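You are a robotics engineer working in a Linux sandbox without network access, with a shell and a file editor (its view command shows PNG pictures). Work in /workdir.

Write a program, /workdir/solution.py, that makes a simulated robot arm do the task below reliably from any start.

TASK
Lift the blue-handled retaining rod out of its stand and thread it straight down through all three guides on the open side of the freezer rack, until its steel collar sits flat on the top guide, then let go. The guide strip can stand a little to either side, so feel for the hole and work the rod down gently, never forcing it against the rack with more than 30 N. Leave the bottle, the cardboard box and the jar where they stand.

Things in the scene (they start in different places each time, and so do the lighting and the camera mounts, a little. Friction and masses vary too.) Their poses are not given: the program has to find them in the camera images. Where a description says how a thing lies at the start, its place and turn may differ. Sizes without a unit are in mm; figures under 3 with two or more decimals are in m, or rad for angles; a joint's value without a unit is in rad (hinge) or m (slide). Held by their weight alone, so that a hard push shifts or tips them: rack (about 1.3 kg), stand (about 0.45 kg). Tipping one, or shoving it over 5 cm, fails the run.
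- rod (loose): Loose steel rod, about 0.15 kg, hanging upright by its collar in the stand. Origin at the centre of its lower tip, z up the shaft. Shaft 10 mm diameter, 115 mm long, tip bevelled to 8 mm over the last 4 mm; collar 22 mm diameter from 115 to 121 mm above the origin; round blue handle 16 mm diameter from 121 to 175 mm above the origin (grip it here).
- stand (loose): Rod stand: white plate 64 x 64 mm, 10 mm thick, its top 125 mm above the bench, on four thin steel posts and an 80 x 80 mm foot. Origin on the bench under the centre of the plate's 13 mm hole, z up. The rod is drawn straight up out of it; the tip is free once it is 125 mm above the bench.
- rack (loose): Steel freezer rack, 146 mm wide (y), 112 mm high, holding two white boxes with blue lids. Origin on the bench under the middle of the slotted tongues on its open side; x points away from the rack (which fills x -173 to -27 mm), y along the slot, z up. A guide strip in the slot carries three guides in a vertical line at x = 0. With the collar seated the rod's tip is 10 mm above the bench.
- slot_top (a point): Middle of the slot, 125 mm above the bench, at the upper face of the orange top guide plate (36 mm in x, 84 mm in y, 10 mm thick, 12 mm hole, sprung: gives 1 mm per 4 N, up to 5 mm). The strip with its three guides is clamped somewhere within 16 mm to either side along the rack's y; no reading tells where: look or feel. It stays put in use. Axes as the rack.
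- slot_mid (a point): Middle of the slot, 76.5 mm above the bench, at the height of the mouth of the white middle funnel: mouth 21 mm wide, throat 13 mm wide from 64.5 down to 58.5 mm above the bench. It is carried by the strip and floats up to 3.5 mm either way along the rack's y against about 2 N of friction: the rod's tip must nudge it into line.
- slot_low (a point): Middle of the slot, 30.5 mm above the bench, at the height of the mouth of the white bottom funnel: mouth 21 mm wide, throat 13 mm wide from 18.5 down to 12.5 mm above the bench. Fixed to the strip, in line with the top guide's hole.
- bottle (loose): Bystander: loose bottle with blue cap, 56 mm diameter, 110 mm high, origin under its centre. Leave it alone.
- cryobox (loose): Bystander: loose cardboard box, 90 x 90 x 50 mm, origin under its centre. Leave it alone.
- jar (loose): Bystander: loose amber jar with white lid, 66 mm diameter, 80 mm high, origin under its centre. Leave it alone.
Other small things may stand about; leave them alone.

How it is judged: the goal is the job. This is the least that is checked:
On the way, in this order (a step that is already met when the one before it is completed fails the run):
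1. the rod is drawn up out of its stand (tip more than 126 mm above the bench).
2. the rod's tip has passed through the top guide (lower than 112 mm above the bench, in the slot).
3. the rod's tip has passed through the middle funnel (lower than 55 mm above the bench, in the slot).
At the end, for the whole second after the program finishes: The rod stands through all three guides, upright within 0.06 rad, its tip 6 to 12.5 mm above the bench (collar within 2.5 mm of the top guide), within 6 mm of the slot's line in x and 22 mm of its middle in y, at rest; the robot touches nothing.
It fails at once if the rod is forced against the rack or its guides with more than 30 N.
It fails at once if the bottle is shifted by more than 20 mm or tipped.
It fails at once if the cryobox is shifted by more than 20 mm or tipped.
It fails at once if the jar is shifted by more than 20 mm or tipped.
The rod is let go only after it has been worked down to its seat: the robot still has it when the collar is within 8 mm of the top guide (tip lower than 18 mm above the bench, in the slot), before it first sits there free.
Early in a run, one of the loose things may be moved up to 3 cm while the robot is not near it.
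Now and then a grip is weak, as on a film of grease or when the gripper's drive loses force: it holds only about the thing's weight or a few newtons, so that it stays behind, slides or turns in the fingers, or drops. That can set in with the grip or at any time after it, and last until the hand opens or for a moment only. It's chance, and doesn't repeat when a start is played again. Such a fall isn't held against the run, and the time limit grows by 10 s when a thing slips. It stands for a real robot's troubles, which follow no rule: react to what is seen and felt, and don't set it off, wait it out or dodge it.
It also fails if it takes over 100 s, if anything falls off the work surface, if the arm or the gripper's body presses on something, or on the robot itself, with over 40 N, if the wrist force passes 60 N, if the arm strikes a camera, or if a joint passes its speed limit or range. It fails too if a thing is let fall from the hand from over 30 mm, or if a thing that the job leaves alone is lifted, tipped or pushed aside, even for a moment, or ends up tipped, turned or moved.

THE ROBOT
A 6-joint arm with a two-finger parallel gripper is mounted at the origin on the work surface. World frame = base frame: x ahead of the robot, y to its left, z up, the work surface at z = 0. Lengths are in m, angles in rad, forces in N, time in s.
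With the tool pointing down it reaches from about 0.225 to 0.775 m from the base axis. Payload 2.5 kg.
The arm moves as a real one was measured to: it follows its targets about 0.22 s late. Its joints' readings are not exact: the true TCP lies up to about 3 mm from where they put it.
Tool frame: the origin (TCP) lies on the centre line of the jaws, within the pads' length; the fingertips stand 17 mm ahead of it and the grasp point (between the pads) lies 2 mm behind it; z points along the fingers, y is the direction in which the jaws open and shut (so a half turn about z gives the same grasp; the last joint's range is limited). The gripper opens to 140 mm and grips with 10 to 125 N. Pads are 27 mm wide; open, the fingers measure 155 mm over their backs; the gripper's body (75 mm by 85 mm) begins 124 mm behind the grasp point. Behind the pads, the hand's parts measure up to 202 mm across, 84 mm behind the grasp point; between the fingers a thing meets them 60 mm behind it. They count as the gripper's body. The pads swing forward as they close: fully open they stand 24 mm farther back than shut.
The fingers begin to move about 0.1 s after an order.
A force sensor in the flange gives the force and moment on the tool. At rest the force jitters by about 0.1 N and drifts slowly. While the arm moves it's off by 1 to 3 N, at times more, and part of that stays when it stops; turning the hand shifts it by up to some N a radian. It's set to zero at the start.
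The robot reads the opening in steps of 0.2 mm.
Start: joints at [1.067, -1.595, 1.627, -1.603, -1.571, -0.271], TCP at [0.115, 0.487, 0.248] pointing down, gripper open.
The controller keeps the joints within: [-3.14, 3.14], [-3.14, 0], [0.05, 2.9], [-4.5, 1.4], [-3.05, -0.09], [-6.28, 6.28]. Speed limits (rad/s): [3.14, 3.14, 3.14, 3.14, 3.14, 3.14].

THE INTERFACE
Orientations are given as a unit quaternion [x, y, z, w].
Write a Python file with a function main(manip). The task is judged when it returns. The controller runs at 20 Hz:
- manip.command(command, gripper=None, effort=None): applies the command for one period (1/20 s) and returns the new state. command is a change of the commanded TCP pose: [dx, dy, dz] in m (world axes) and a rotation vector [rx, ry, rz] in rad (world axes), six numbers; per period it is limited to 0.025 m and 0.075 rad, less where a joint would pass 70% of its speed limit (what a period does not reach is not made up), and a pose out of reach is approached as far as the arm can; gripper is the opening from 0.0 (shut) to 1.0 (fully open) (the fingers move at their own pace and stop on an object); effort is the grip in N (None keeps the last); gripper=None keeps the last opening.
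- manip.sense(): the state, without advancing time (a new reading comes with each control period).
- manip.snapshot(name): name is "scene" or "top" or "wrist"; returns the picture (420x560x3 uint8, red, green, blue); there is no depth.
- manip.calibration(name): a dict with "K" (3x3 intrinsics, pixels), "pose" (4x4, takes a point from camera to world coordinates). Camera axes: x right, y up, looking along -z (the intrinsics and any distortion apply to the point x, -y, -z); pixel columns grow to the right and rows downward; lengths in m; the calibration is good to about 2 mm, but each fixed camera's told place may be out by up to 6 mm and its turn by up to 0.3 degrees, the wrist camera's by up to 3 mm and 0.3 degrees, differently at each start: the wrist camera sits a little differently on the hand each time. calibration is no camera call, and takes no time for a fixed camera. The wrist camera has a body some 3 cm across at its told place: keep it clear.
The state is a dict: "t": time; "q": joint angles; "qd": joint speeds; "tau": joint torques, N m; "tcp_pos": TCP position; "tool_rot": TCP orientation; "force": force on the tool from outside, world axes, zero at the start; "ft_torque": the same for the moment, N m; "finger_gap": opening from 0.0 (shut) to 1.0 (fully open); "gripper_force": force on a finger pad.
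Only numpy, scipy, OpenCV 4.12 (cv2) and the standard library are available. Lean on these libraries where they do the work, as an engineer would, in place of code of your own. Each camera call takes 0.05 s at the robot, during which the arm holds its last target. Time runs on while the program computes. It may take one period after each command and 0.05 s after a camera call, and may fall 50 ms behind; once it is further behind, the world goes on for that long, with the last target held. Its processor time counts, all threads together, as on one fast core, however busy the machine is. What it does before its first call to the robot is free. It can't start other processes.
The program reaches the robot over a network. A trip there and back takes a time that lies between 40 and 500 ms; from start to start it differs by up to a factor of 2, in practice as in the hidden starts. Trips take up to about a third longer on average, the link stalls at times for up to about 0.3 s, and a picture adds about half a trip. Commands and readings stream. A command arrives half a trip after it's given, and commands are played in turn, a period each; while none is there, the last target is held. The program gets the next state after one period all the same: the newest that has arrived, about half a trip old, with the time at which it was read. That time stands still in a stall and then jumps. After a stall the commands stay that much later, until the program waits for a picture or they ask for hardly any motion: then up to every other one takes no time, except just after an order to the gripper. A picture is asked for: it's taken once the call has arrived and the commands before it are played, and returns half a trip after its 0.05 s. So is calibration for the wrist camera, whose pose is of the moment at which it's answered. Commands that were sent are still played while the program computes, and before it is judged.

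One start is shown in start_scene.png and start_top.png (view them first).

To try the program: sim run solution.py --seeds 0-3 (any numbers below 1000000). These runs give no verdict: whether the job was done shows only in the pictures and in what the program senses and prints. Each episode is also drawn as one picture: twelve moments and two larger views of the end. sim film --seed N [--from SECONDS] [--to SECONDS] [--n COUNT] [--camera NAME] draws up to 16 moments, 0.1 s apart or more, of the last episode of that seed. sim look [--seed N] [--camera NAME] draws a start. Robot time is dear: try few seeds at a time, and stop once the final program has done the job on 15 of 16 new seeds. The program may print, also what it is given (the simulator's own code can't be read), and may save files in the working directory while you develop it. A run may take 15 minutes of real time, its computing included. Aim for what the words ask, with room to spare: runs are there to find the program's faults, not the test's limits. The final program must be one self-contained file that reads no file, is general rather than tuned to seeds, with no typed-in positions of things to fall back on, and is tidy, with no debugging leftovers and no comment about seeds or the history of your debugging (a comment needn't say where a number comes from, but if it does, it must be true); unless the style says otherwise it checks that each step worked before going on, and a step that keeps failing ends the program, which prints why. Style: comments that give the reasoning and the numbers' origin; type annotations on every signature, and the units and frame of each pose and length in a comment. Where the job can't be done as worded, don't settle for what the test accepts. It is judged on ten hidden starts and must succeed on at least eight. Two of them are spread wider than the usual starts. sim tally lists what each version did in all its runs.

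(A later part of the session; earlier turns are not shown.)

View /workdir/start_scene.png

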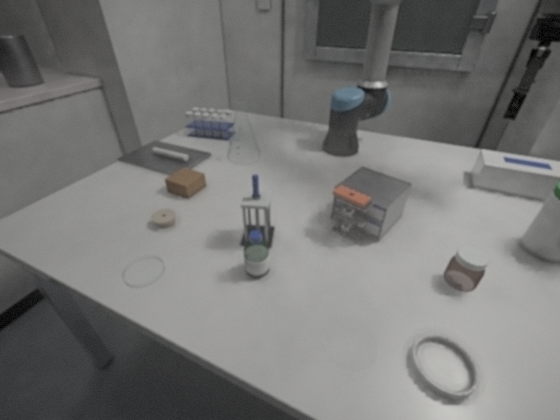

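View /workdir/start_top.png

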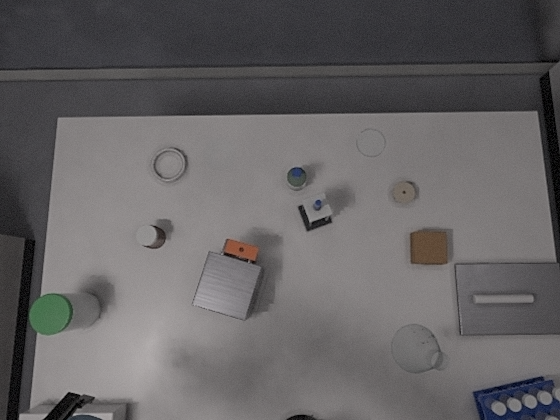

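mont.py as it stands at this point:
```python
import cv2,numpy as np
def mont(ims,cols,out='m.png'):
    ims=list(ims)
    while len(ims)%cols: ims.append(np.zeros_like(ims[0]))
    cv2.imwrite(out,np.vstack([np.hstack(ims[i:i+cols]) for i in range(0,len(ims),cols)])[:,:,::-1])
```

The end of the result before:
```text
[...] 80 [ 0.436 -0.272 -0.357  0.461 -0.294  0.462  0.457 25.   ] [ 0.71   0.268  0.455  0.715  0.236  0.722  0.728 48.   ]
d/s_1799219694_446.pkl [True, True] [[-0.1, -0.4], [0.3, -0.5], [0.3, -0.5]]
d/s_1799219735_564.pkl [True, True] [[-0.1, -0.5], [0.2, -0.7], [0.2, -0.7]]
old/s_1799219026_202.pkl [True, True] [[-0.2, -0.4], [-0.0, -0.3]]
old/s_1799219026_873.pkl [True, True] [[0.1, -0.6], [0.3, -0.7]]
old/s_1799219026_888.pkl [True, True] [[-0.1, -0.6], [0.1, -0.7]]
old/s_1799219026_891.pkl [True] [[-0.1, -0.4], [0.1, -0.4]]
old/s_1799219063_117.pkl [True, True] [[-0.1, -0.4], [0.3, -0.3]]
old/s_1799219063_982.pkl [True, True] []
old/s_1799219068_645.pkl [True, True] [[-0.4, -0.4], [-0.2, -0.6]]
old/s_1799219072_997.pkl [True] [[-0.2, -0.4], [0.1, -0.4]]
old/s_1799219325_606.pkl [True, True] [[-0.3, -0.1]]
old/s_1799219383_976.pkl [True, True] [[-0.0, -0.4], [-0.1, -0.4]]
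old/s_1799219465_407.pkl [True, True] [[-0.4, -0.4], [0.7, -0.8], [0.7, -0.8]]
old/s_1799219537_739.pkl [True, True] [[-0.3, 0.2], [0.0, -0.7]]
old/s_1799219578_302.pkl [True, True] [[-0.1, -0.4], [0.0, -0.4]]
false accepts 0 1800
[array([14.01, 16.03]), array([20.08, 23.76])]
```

```bash
cd /workdir; sed -n '/^def find_handle_top/,/^class Job/p' solution.py; awk 'length>100' solution.py; python3 - <<'E'
import ast
for n in ast.walk(ast.parse(open('solution.py').read())):
    if isinstance(n,ast.FunctionDef) and (n.returns is None or any(a.annotation is None and a.arg!='self' for a in n.args.args)): print('unannotated',n.name)
E
```

```bash
cd /workdir; sim run solution.py --seeds 115-115 | grep -v -e printed -e drawn;  sim run solution.py --seeds 300-307 | grep -v -e printed -e drawn
```

```text
def find_handle_top(view: View, near: np.ndarray, within: float) -> Optional[np.ndarray]:
    """The top face's centre (world, m) of a handle whose top is at near's height."""
    guess = rough_handle_top(view, near, within)
    return None if guess is None else fit_handle_rim(view, guess)


def find_handle_height(view: View, xy: np.ndarray, low: float, high: float) -> Optional[float]:
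    """The height (m, from low to high) of the top of a handle that stands on the vertical at xy.

    Between the pads the handle is dark and mirrored by them. Only the rim's far arc, against
    the gap between the fingers, stays clear, so that arc is slid along the vertical.
    """
    heights = np.arange(low, high, 0.0002)
    away = xy[:2] - view.eye[:2]
    angles = np.arctan2(away[1], away[0]) + np.linspace(-0.6, 0.6, 13)
    outward = np.stack([np.cos(angles), np.sin(angles), np.zeros_like(angles)], -1)
    centres = at(xy, 0.0) + heights[:, None, None] * UP

    def sample(picture: np.ndarray, beyond_rim: float) -> np.ndarray:
        """The picture's values, by height and angle, this far (m) outside the rim."""
        pixels = view.project(centres + (RIM_RADIUS + beyond_rim) * outward)
        return cv2.remap(picture, pixels.astype(np.float32), None, cv2.INTER_LINEAR)

    rgb, blue = view.image.astype(np.float32), blueness(view.image)
    edge = np.linalg.norm(sample(rgb, 0.0005) - sample(rgb, -0.0005), axis=2).mean(axis=1)
    inside, outside = sample(blue, -0.003).mean(axis=1), sample(blue, 0.002).mean(axis=1)
    score = edge * ((inside > 0.06) & (outside < inside / 2))
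    return float(heights[np.argmax(score)]) if score.max() > 0 else None


# ------------------------------------------------------------------------------------ arm

class Arm:
    """The robot behind its slow link. Keeps the commanded TCP pose, as commands are changes."""

    def __init__(self, manip: Any) -> None:
        self.manip = manip
        self.state = manip.sense()
        self.pos = self.read_pos                                # commanded (world, m)
        self.rot = Rotation.from_quat(self.state["tool_rot"])   # commanded (world)
        wrist = manip.calibration("wrist")
        self.K = wrist["K"]
        self.told_mount = np.linalg.inv(self.read_pose) @ wrist["pose"]   # camera to tool, m
        self.mount = self.told_mount

    @property
    def read_pos(self) -> np.ndarray:
        """The TCP position last read (world, m)."""
        return np.array(self.state["tcp_pos"])

    @property
    def read_pose(self) -> np.ndarray:
        """The tool-to-world pose last read (4x4, m)."""
        return transform(self.read_pos, Rotation.from_quat(self.state["tool_rot"]))

    @property
    def gap(self) -> float:
        """The opening of the jaws (m)."""
        return self.state["finger_gap"] * JAW_SPAN

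    def step(self, pos: np.ndarray, rot: Optional[Rotation] = None,
             gap: Optional[float] = None) -> None:
        """Command this TCP pose (world, m) and opening (m) for one period."""
        rot = self.rot if rot is None else rot
        change = np.r_[pos - self.pos, (rot * self.rot.inv()).as_rotvec()]
        gripper = () if gap is None else (gap / JAW_SPAN, GRIP_FORCE)
        self.state = self.manip.command(change, *gripper)
        self.pos, self.rot = np.array(pos), rot

    def glide(self, pos: np.ndarray, rot: Optional[Rotation] = None, speed: float = 0.35) -> None:
        """Move in a straight line to this TCP pose (world, m), at up to speed (m/s)."""
        start_pos, start_rot = self.pos, self.rot
        turn = np.zeros(3) if rot is None else (rot * start_rot.inv()).as_rotvec()
        length, angle = np.linalg.norm(pos - start_pos), np.linalg.norm(turn)
        # A half cosine of duration T peaks at pi L / 2T in speed and pi^2 L / 2T^2 in
        # acceleration. 1.3 rad/s is within the 0.075 rad a period; 1 m/s^2 is a tenth of gravity.
        duration = np.pi * max(length / speed / 2, angle / 1.3 / 2, np.sqrt(length / 2 / 1.0))
        count = int(duration / PERIOD) + 1
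        for k in range(1, count + 1):
            share = (1 - np.cos(np.pi * k / count)) / 2
            self.step(start_pos + share * (pos - start_pos),
                      Rotation.from_rotvec(share * turn) * start_rot)

    def settle(self) -> None:
        """Wait until the arm rests at its target, making up any motion the controller clipped."""
        for _ in range(3):
            resting_since = self.state["t"]
            for _ in range(120):
                self.step(self.pos)
                read_rot = Rotation.from_quat(self.state["tool_rot"])
                if np.abs(self.state["qd"]).max() > 0.005:
                    resting_since = self.state["t"]
                elif (np.linalg.norm(self.read_pos - self.pos) < 0.0006
                      and (read_rot * self.rot.inv()).magnitude() < 0.003):
                    return
                elif self.state["t"] - resting_since > 1.5:     # longer than the link's worst lag
                    break
            target = self.pos, self.rot
            self.pos, self.rot = self.read_pos, read_rot
            self.glide(*target, speed=0.1)
        raise StepFailed("the arm does not reach its target")

    def hold(self, seconds: float) -> np.ndarray:
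        """Keep the target for a while; returns the mean force meanwhile (world, N)."""
        forces = []
        for _ in range(round(seconds / PERIOD)):
            self.step(self.pos)
            forces.append(self.state["force"])
        return np.mean(forces, axis=0)

    def open_jaws(self) -> None:
        """Open to OPEN_GAP and wait for the fingers."""
        for _ in range(80):
            self.step(self.pos, gap=OPEN_GAP)
            if self.gap > OPEN_GAP - 0.005:
                return
        raise StepFailed("the gripper does not open")

    def close_jaws(self) -> None:
        """Close, and wait until the fingers have stopped on something or met."""
        stopped = 0
        for _ in range(80):
            self.step(self.pos, gap=0.0)
            stopped += self.gap < 2 * HANDLE_RADIUS + 0.003
            if stopped >= 6:                                    # 0.3 s for the force to build
                return
        raise StepFailed("the gripper does not close")

    def fixed_view(self, name: str) -> View:
        """A picture from the top or the scene camera."""
        calibration = self.manip.calibration(name)
        return View(self.manip.snapshot(name), calibration["K"], calibration["pose"])

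    def wrist_view(self) -> View:
        """A wrist picture; the arm must be at rest, since the pose comes from its last reading."""
        image = self.manip.snapshot("wrist")
        self.step(self.pos)
        return View(image, self.K, self.read_pose @ self.mount)

    def sighting_on_plane(self, sighting: Sighting, z: float) -> np.ndarray:
        """The point (world, m) at height z that a sighting shows, by the present calibration."""
        tool, pixel = sighting
        return View(np.empty(0), self.K, tool @ self.mount).on_plane(pixel, z)

    def look_from(self, pos: np.ndarray, rot: Optional[Rotation] = None) -> View:
        """Go to this TCP pose (world, m), come to rest and take a wrist picture."""
        self.glide(pos, rot)
        self.settle()
        return self.wrist_view()

    def calibrate(self, sightings: list[Sighting]) -> np.ndarray:
        """Correct the camera's mount from sightings (tool pose, pixel) of the hanging rod's top.

        The mount's error turns with the hand and the rod does not, which tells them apart.
        Returns the top's position (world, m).
        """
        def mount(x: np.ndarray) -> np.ndarray:
            return self.told_mount @ transform(x[2:5], Rotation.from_rotvec(x[5:]))

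        def residuals(x: np.ndarray) -> np.ndarray:
            top = at(x, SEATED_TOP_Z)
            misses = [View(np.empty(0), self.K, tool @ mount(x)).project(top) - pixel
                      for tool, pixel in sightings]
            # Each over its likely size: 0.2 pixels, and half the stated 3 mm and 0.3 degrees,
            # the former widened for the arm's own error in height.
            return np.r_[np.ravel(misses) / 0.2, x[2:5] / 0.002, x[5:] / 0.0026]

        fit = least_squares(residuals, np.r_[sightings[-1][0][:2, 3], np.zeros(6)], x_scale=1e-3)
        if np.abs(fit.fun).max() > 5.0:
            raise StepFailed("the pictures of the handle do not agree")
        self.mount = mount(fit.x)
        return at(fit.x, SEATED_TOP_Z)


# ------------------------------------------------------------------------------------ job

class Job:
```

```text
seed 115: ran (42.75 s)
  peaks (forces smoothed over 0.04 s; joint_speed as a share of its limit): {'wrist_N': 10.13, 'joint_speed': 0.45}
      9.0 s  rod at [0.6152 0.058 ]
     12.9 s  hole at [ 0.4893 -0.3013]
     20.5 s  rod gripped
     38.4 s  collar seated, tip 8.9 mm above the bench
     41.3 s  done: the rod stands in the guides at [ 0.4902 -0.301 ]
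1 run
seed 300: ran (40.17 s)
  peaks (forces smoothed over 0.04 s; joint_speed as a share of its limit): {'wrist_N': 9.56, 'joint_speed': 0.41}
      9.3 s  rod at [0.6909 0.0814]
     11.6 s  hole at [ 0.5071 -0.1082]
     18.6 s  rod gripped
     22.3 s  the rod has slid -3 mm (up is positive) in the fingers
     35.8 s  collar seated, tip 8.8 mm above the bench
     38.7 s  done: the rod stands in the guides at [ 0.5073 -0.1082]
seed 301: ran (40.32 s)
  peaks (forces smoothed over 0.04 s; joint_speed as a share of its limit): {'wrist_N': 8.53, 'joint_speed': 0.49}
      8.5 s  rod at [0.5775 0.2075]
     11.8 s  hole at [ 0.5595 -0.0489]
     18.7 s  rod gripped
     36.0 s  collar seated, tip 9.0 mm above the bench
     38.9 s  done: the rod stands in the guides at [ 0.5597 -0.0492]
seed 302: ran (41.07 s)
  peaks (forces smoothed over 0.04 s; joint_speed as a share of its limit): {'wrist_N': 8.98, 'joint_speed': 0.48}
      8.1 s  rod at [0.503  0.2423]
     11.8 s  hole at [ 0.5772 -0.1262]
     19.0 s  rod gripped
     36.8 s  collar seated, tip 9.0 mm above the bench
     39.7 s  done: the rod stands in the guides at [ 0.5777 -0.1262]
seed 303: ran (39.17 s)
  peaks (forces smoothed over 0.04 s; joint_speed as a share of its limit): {'wrist_N': 8.6, 'joint_speed': 0.41}
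      8.4 s  rod at [0.584  0.1685]
     11.9 s  hole at [ 0.6999 -0.0733]
     18.6 s  rod gripped
     34.9 s  collar seated, tip 9.0 mm above the bench
     37.8 s  done: the rod stands in the guides at [ 0.6994 -0.074 ]
seed 304: ran (39.1 s)
  peaks (forces smoothed over 0.04 s; joint_speed as a share of its limit): {'wrist_N': 8.57, 'joint_speed': 0.4}
      9.4 s  rod at [ 0.6521 -0.0641]
     12.6 s  hole at [0.5126 0.0658]
     19.1 s  rod gripped
     22.4 s  the rod has slid -4 mm (up is positive) in the fingers
     34.9 s  collar seated, tip 8.8 mm above the bench
     37.7 s  done: the rod stands in the guides at [0.5123 0.0654]
seed 305: ran (43.05 s)
  peaks (forces smoothed over 0.04 s; joint_speed as a share of its limit): {'wrist_N': 10.0, 'joint_speed': 0.47}
      8.3 s  rod at [0.5096 0.2163]
     12.8 s  hole at [ 0.4916 -0.2285]
     20.5 s  rod gripped
     38.6 s  collar seated, tip 8.7 mm above the bench
     41.6 s  done: the rod stands in the guides at [ 0.4922 -0.2283]
seed 306: ran (42.01 s)
  peaks (forces smoothed over 0.04 s; joint_speed as a share of its limit): {'wrist_N': 10.0, 'joint_speed': 0.42}
      8.8 s  rod at [0.6572 0.2023]
     12.9 s  hole at [ 0.6155 -0.2351]
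     20.6 s  rod gripped
     37.8 s  collar seated, tip 8.6 mm above the bench
     40.6 s  done: the rod stands in the guides at [ 0.6156 -0.235 ]
seed 307: ran (41.15 s)
  peaks (forces smoothed over 0.04 s; joint_speed as a share of its limit): {'wrist_N': 9.08, 'joint_speed': 0.52}
      8.8 s  rod at [ 0.473  -0.0485]
     12.3 s  hole at [0.5084 0.1546]
     19.3 s  rod gripped
     36.8 s  collar seated, tip 8.9 mm above the bench
     39.7 s  done: the rod stands in the guides at [0.5084 0.155 ]
8 run
```

```bash
cd /workdir; sim run solution.py --seeds 308-315 | grep -v -e printed -e drawn; python3 -c "
import cv2,glob,numpy as np
from mont import mont
fs=[sorted(glob.glob(f'pics/film_*_{s}.png'))[-1] for s in range(300,316)]
mont([cv2.resize(cv2.imread(f)[790:990,170:430,::-1],None,fx=1.7,fy=1.7) for f in fs],4)
mont([np.hstack([cv2.imread(f)[0:225,0:300,::-1],cv2.imread(f)[450:675,900:1200,::-1]]) for f in fs],3,'m2.png')"; sim tally solution.py
```

View /workdir/m.png

View /workdir/m2.png

```text
seed 308: ran (40.7 s)
  peaks (forces smoothed over 0.04 s; joint_speed as a share of its limit): {'wrist_N': 8.62, 'joint_speed': 0.45}
      8.2 s  rod at [0.5428 0.2444]
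     12.1 s  hole at [ 0.5134 -0.2016]
     19.6 s  rod gripped
     36.4 s  collar seated, tip 9.0 mm above the bench
     39.3 s  done: the rod stands in the guides at [ 0.5134 -0.2018]
seed 309: ran (42.93 s)
  peaks (forces smoothed over 0.04 s; joint_speed as a share of its limit): {'wrist_N': 10.08, 'joint_speed': 0.48}
      9.6 s  rod at [ 0.4954 -0.223 ]
     12.5 s  hole at [0.5922 0.1861]
     20.3 s  rod gripped
     38.5 s  collar seated, tip 8.9 mm above the bench
     41.5 s  done: the rod stands in the guides at [0.5919 0.1857]
seed 310: ran (40.69 s)
  peaks (forces smoothed over 0.04 s; joint_speed as a share of its limit): {'wrist_N': 9.87, 'joint_speed': 0.47}
      9.3 s  rod at [ 0.5102 -0.0676]
     12.5 s  hole at [0.6051 0.1123]
     19.3 s  rod gripped
     22.8 s  the rod has slid -15 mm (up is positive) in the fingers
     36.4 s  collar seated, tip 8.3 mm above the bench
     39.3 s  done: the rod stands in the guides at [0.6048 0.1121]
seed 311: ran (41.53 s)
  peaks (forces smoothed over 0.04 s; joint_speed as a share of its limit): {'wrist_N': 8.95, 'joint_speed': 0.41}
      9.8 s  rod at [ 0.6377 -0.1385]
     13.1 s  hole at [0.6487 0.0618]
     19.8 s  rod gripped
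     37.1 s  collar seated, tip 8.9 mm above the bench
     40.1 s  done: the rod stands in the guides at [0.6491 0.0612]
seed 312: ran (41.54 s)
  peaks (forces smoothed over 0.04 s; joint_speed as a share of its limit): {'wrist_N': 9.66, 'joint_speed': 0.41}
      9.6 s  rod at [ 0.5362 -0.1263]
     13.0 s  hole at [0.6168 0.0927]
     19.8 s  rod gripped
     37.1 s  collar seated, tip 8.7 mm above the bench
     40.1 s  done: the rod stands in the guides at [0.6164 0.0921]
seed 313: ran (42.69 s)
  peaks (forces smoothed over 0.04 s; joint_speed as a share of its limit): {'wrist_N': 10.19, 'joint_speed': 0.4}
      9.8 s  rod at [ 0.6234 -0.14  ]
     13.7 s  hole at [0.5183 0.223 ]
     21.1 s  rod gripped
     38.4 s  collar seated, tip 8.4 mm above the bench
     41.3 s  done: the rod stands in the guides at [0.5176 0.2225]
seed 314: ran (53.34 s)
  peaks (forces smoothed over 0.04 s; joint_speed as a share of its limit): {'wrist_N': 9.44, 'joint_speed': 0.4}
      8.9 s  rod at [0.6836 0.0464]
     11.4 s  hole at [ 0.4224 -0.176 ]
     18.3 s  the rod has slid -5 mm (up is positive) in the fingers
     18.9 s  the grip does not hold
     25.8 s  the rod has slid -13 mm (up is positive) in the fingers
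     25.9 s  the grip does not hold
     32.9 s  rod gripped
     49.2 s  collar seated, tip 8.8 mm above the bench
     52.0 s  done: the rod stands in the guides at [ 0.4222 -0.176 ]
seed 315: ran (41.19 s)
  peaks (forces smoothed over 0.04 s; joint_speed as a share of its limit): {'wrist_N': 8.14, 'joint_speed': 0.47}
      9.2 s  rod at [ 0.5517 -0.0755]
     12.5 s  hole at [0.6579 0.1075]
     19.3 s  rod gripped
     36.9 s  collar seated, tip 9.0 mm above the bench
     39.8 s  done: the rod stands in the guides at [0.658  0.1076]
8 run
versions 1-4: 8 runs
version 5, dbg.py: 6 runs, on seeds 4-9; peak wrist force 3 N, highest fall 458 mm, largest shift of a thing to be left alone 96 mm
version 6, dbg.py: 8 runs, on seeds 9-16; peak wrist force 10 N, highest fall 2 mm, largest shift of a thing to be left alone 0 mm
version 7, dbg_a.py: 1 runs, on seeds 13; peak wrist force 9 N, highest fall 0 mm, largest shift of a thing to be left alone 0 mm
version 8, dbg_b.py: 1 runs, on seeds 14; peak wrist force 8 N, highest fall 3 mm, largest shift of a thing to be left alone 0 mm
version 9, dbg_c.py: 1 runs, on seeds 15; peak wrist force 8 N, highest fall 61 mm, largest shift of a thing to be left alone 0 mm
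version 10, dbg_a.py: 1 runs, on seeds 17; peak wrist force 8 N, highest fall 0 mm, largest shift of a thing to be left alone 0 mm
version 11, dbg_d.py: 1 runs, on seeds 18; peak wrist force 17 N, highest fall 0 mm, largest shift of a thing to be left alone 0 mm
version 12, dbg_d.py: 1 runs, on seeds 18; peak wrist force 10 N, highest fall 0 mm, largest shift of a thing to be left alone 0 mm
version 13, dbg_e.py: 1 runs, on seeds 19; peak wrist force 11 N, highest fall 0 mm, largest shift of a thing to be left alone 0 mm
version 14, solution.py: 16 runs, on seeds 100-115; peak wrist force 12 N, highest fall 1 mm, largest shift of a thing to be left alone 0 mm
version 15, grab.py: 1 runs, on seeds 115; peak wrist force 0 N, highest fall 0 mm, largest shift of a thing to be left alone 0 mm
version 16, solution.py as it stands: 17 runs, on seeds 115,300-315; peak wrist force 10 N, highest fall 0 mm, largest shift of a thing to be left alone 0 mm
```

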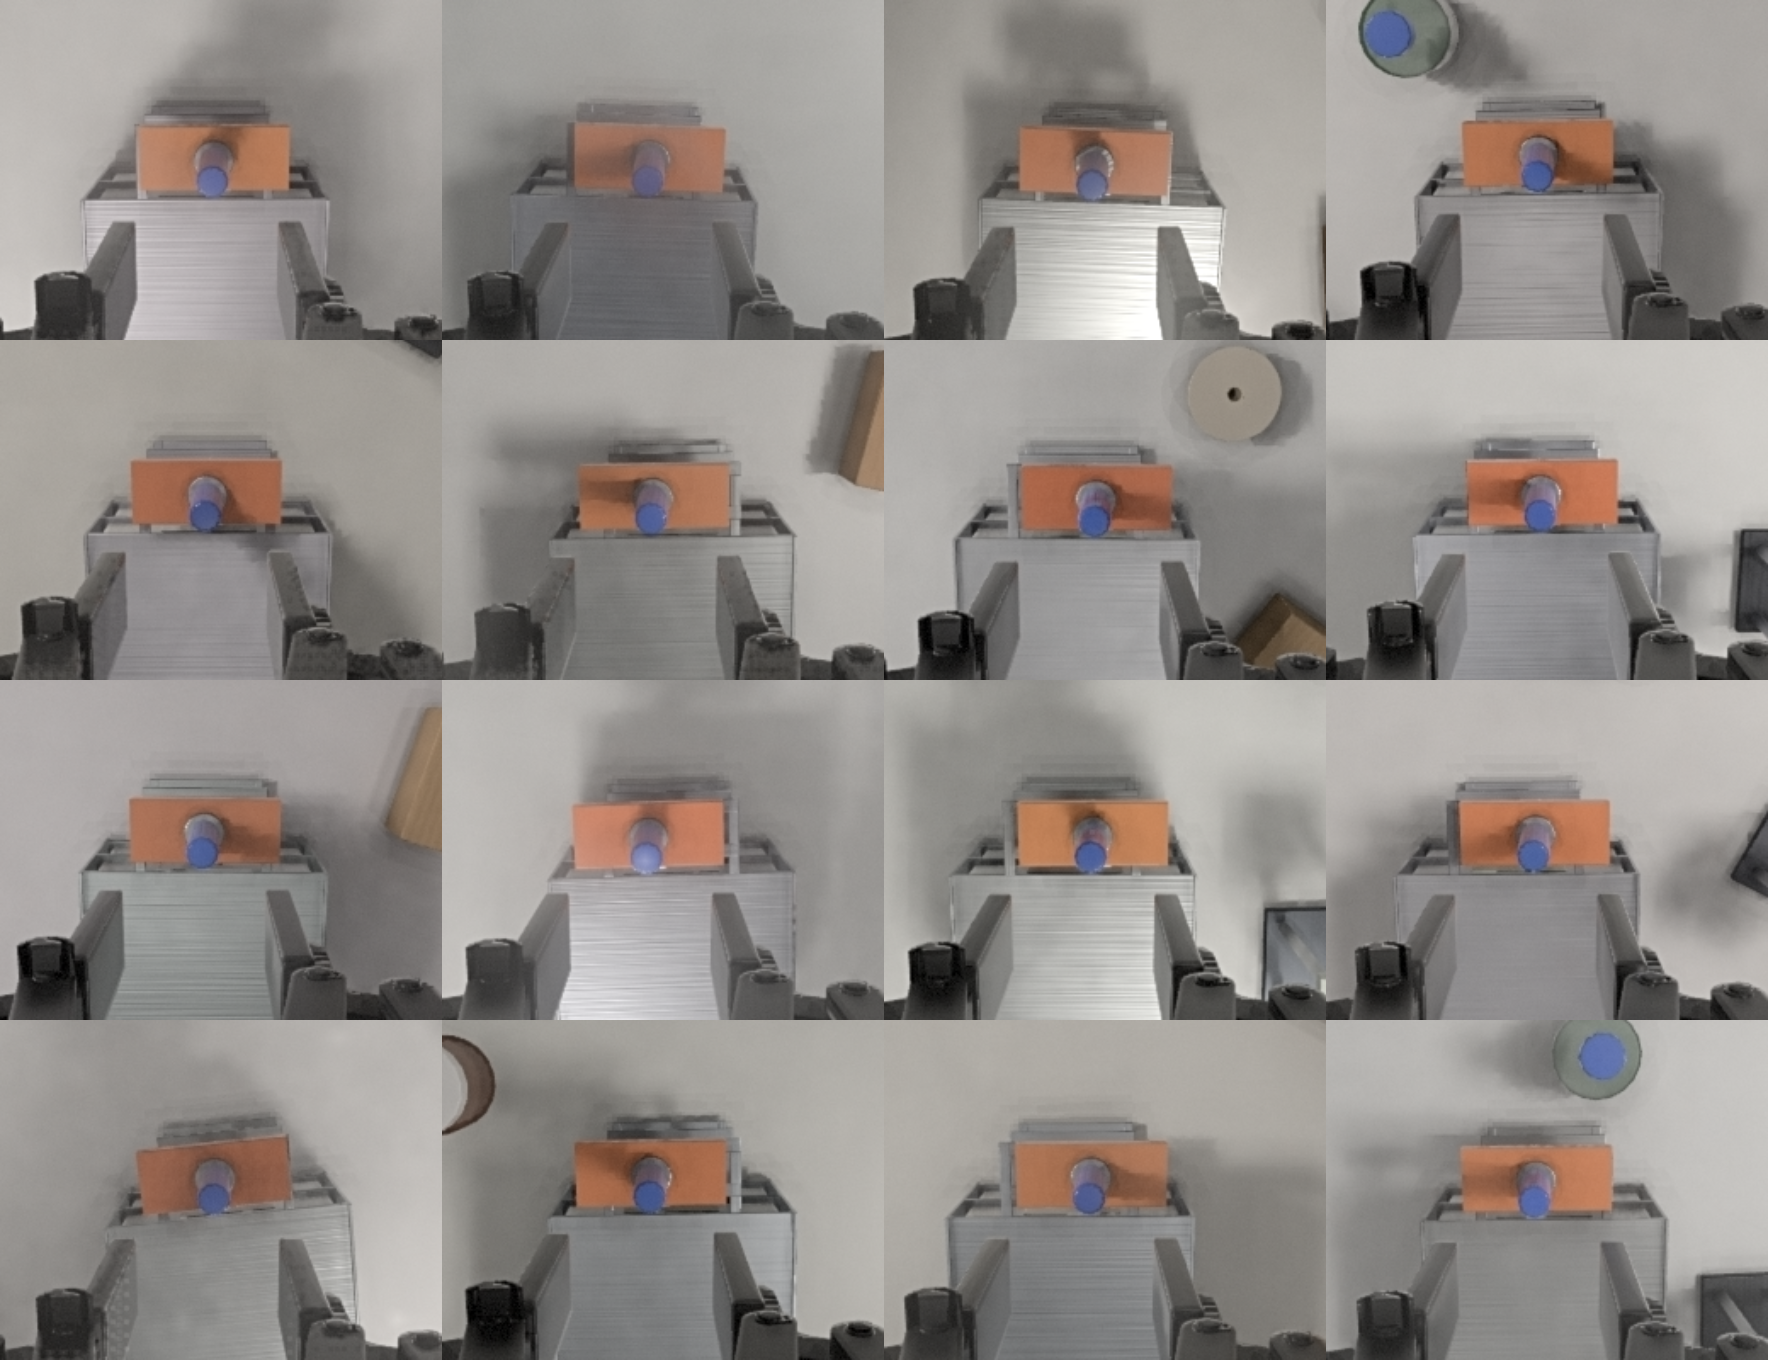

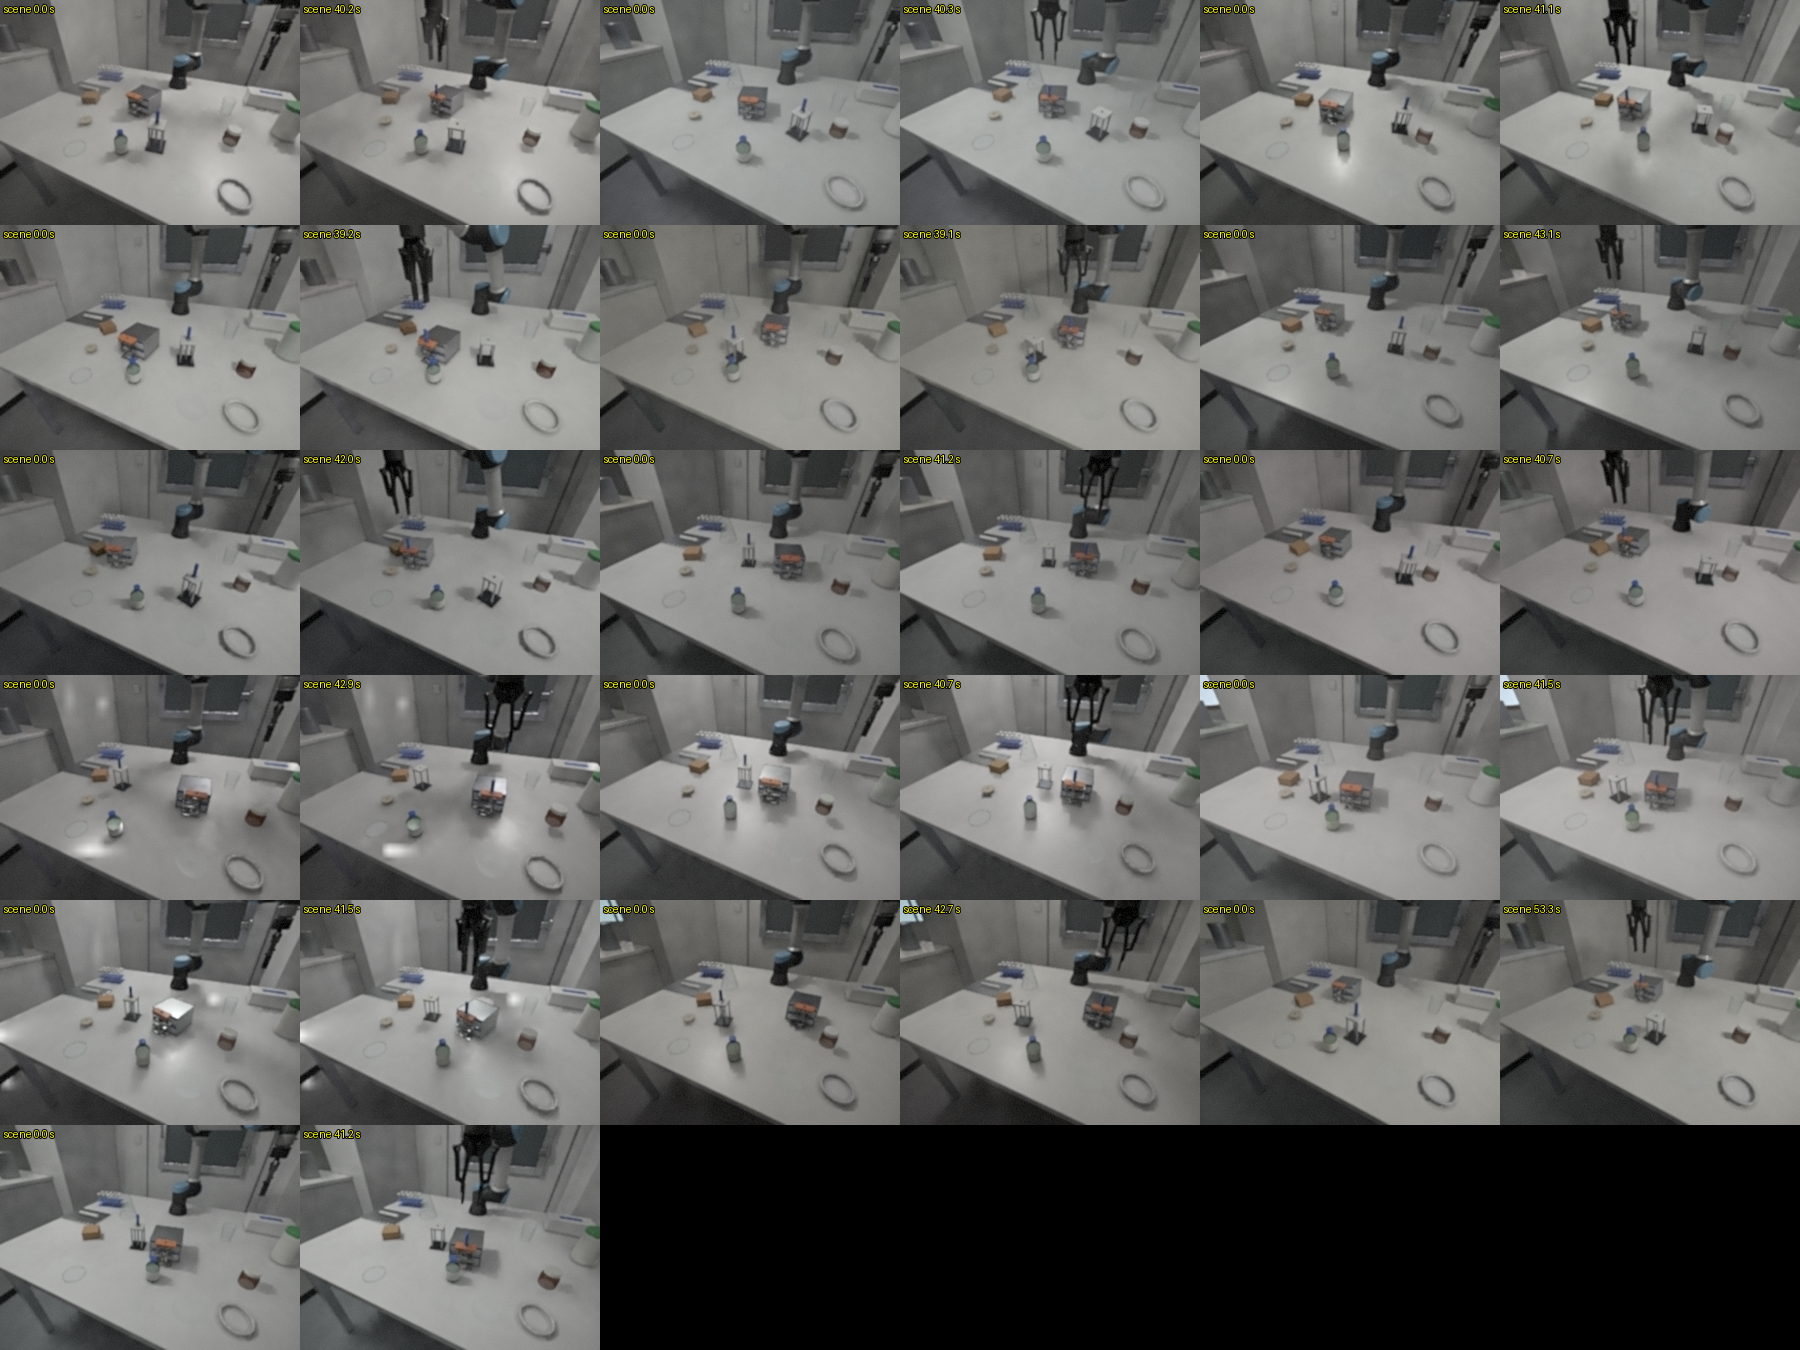

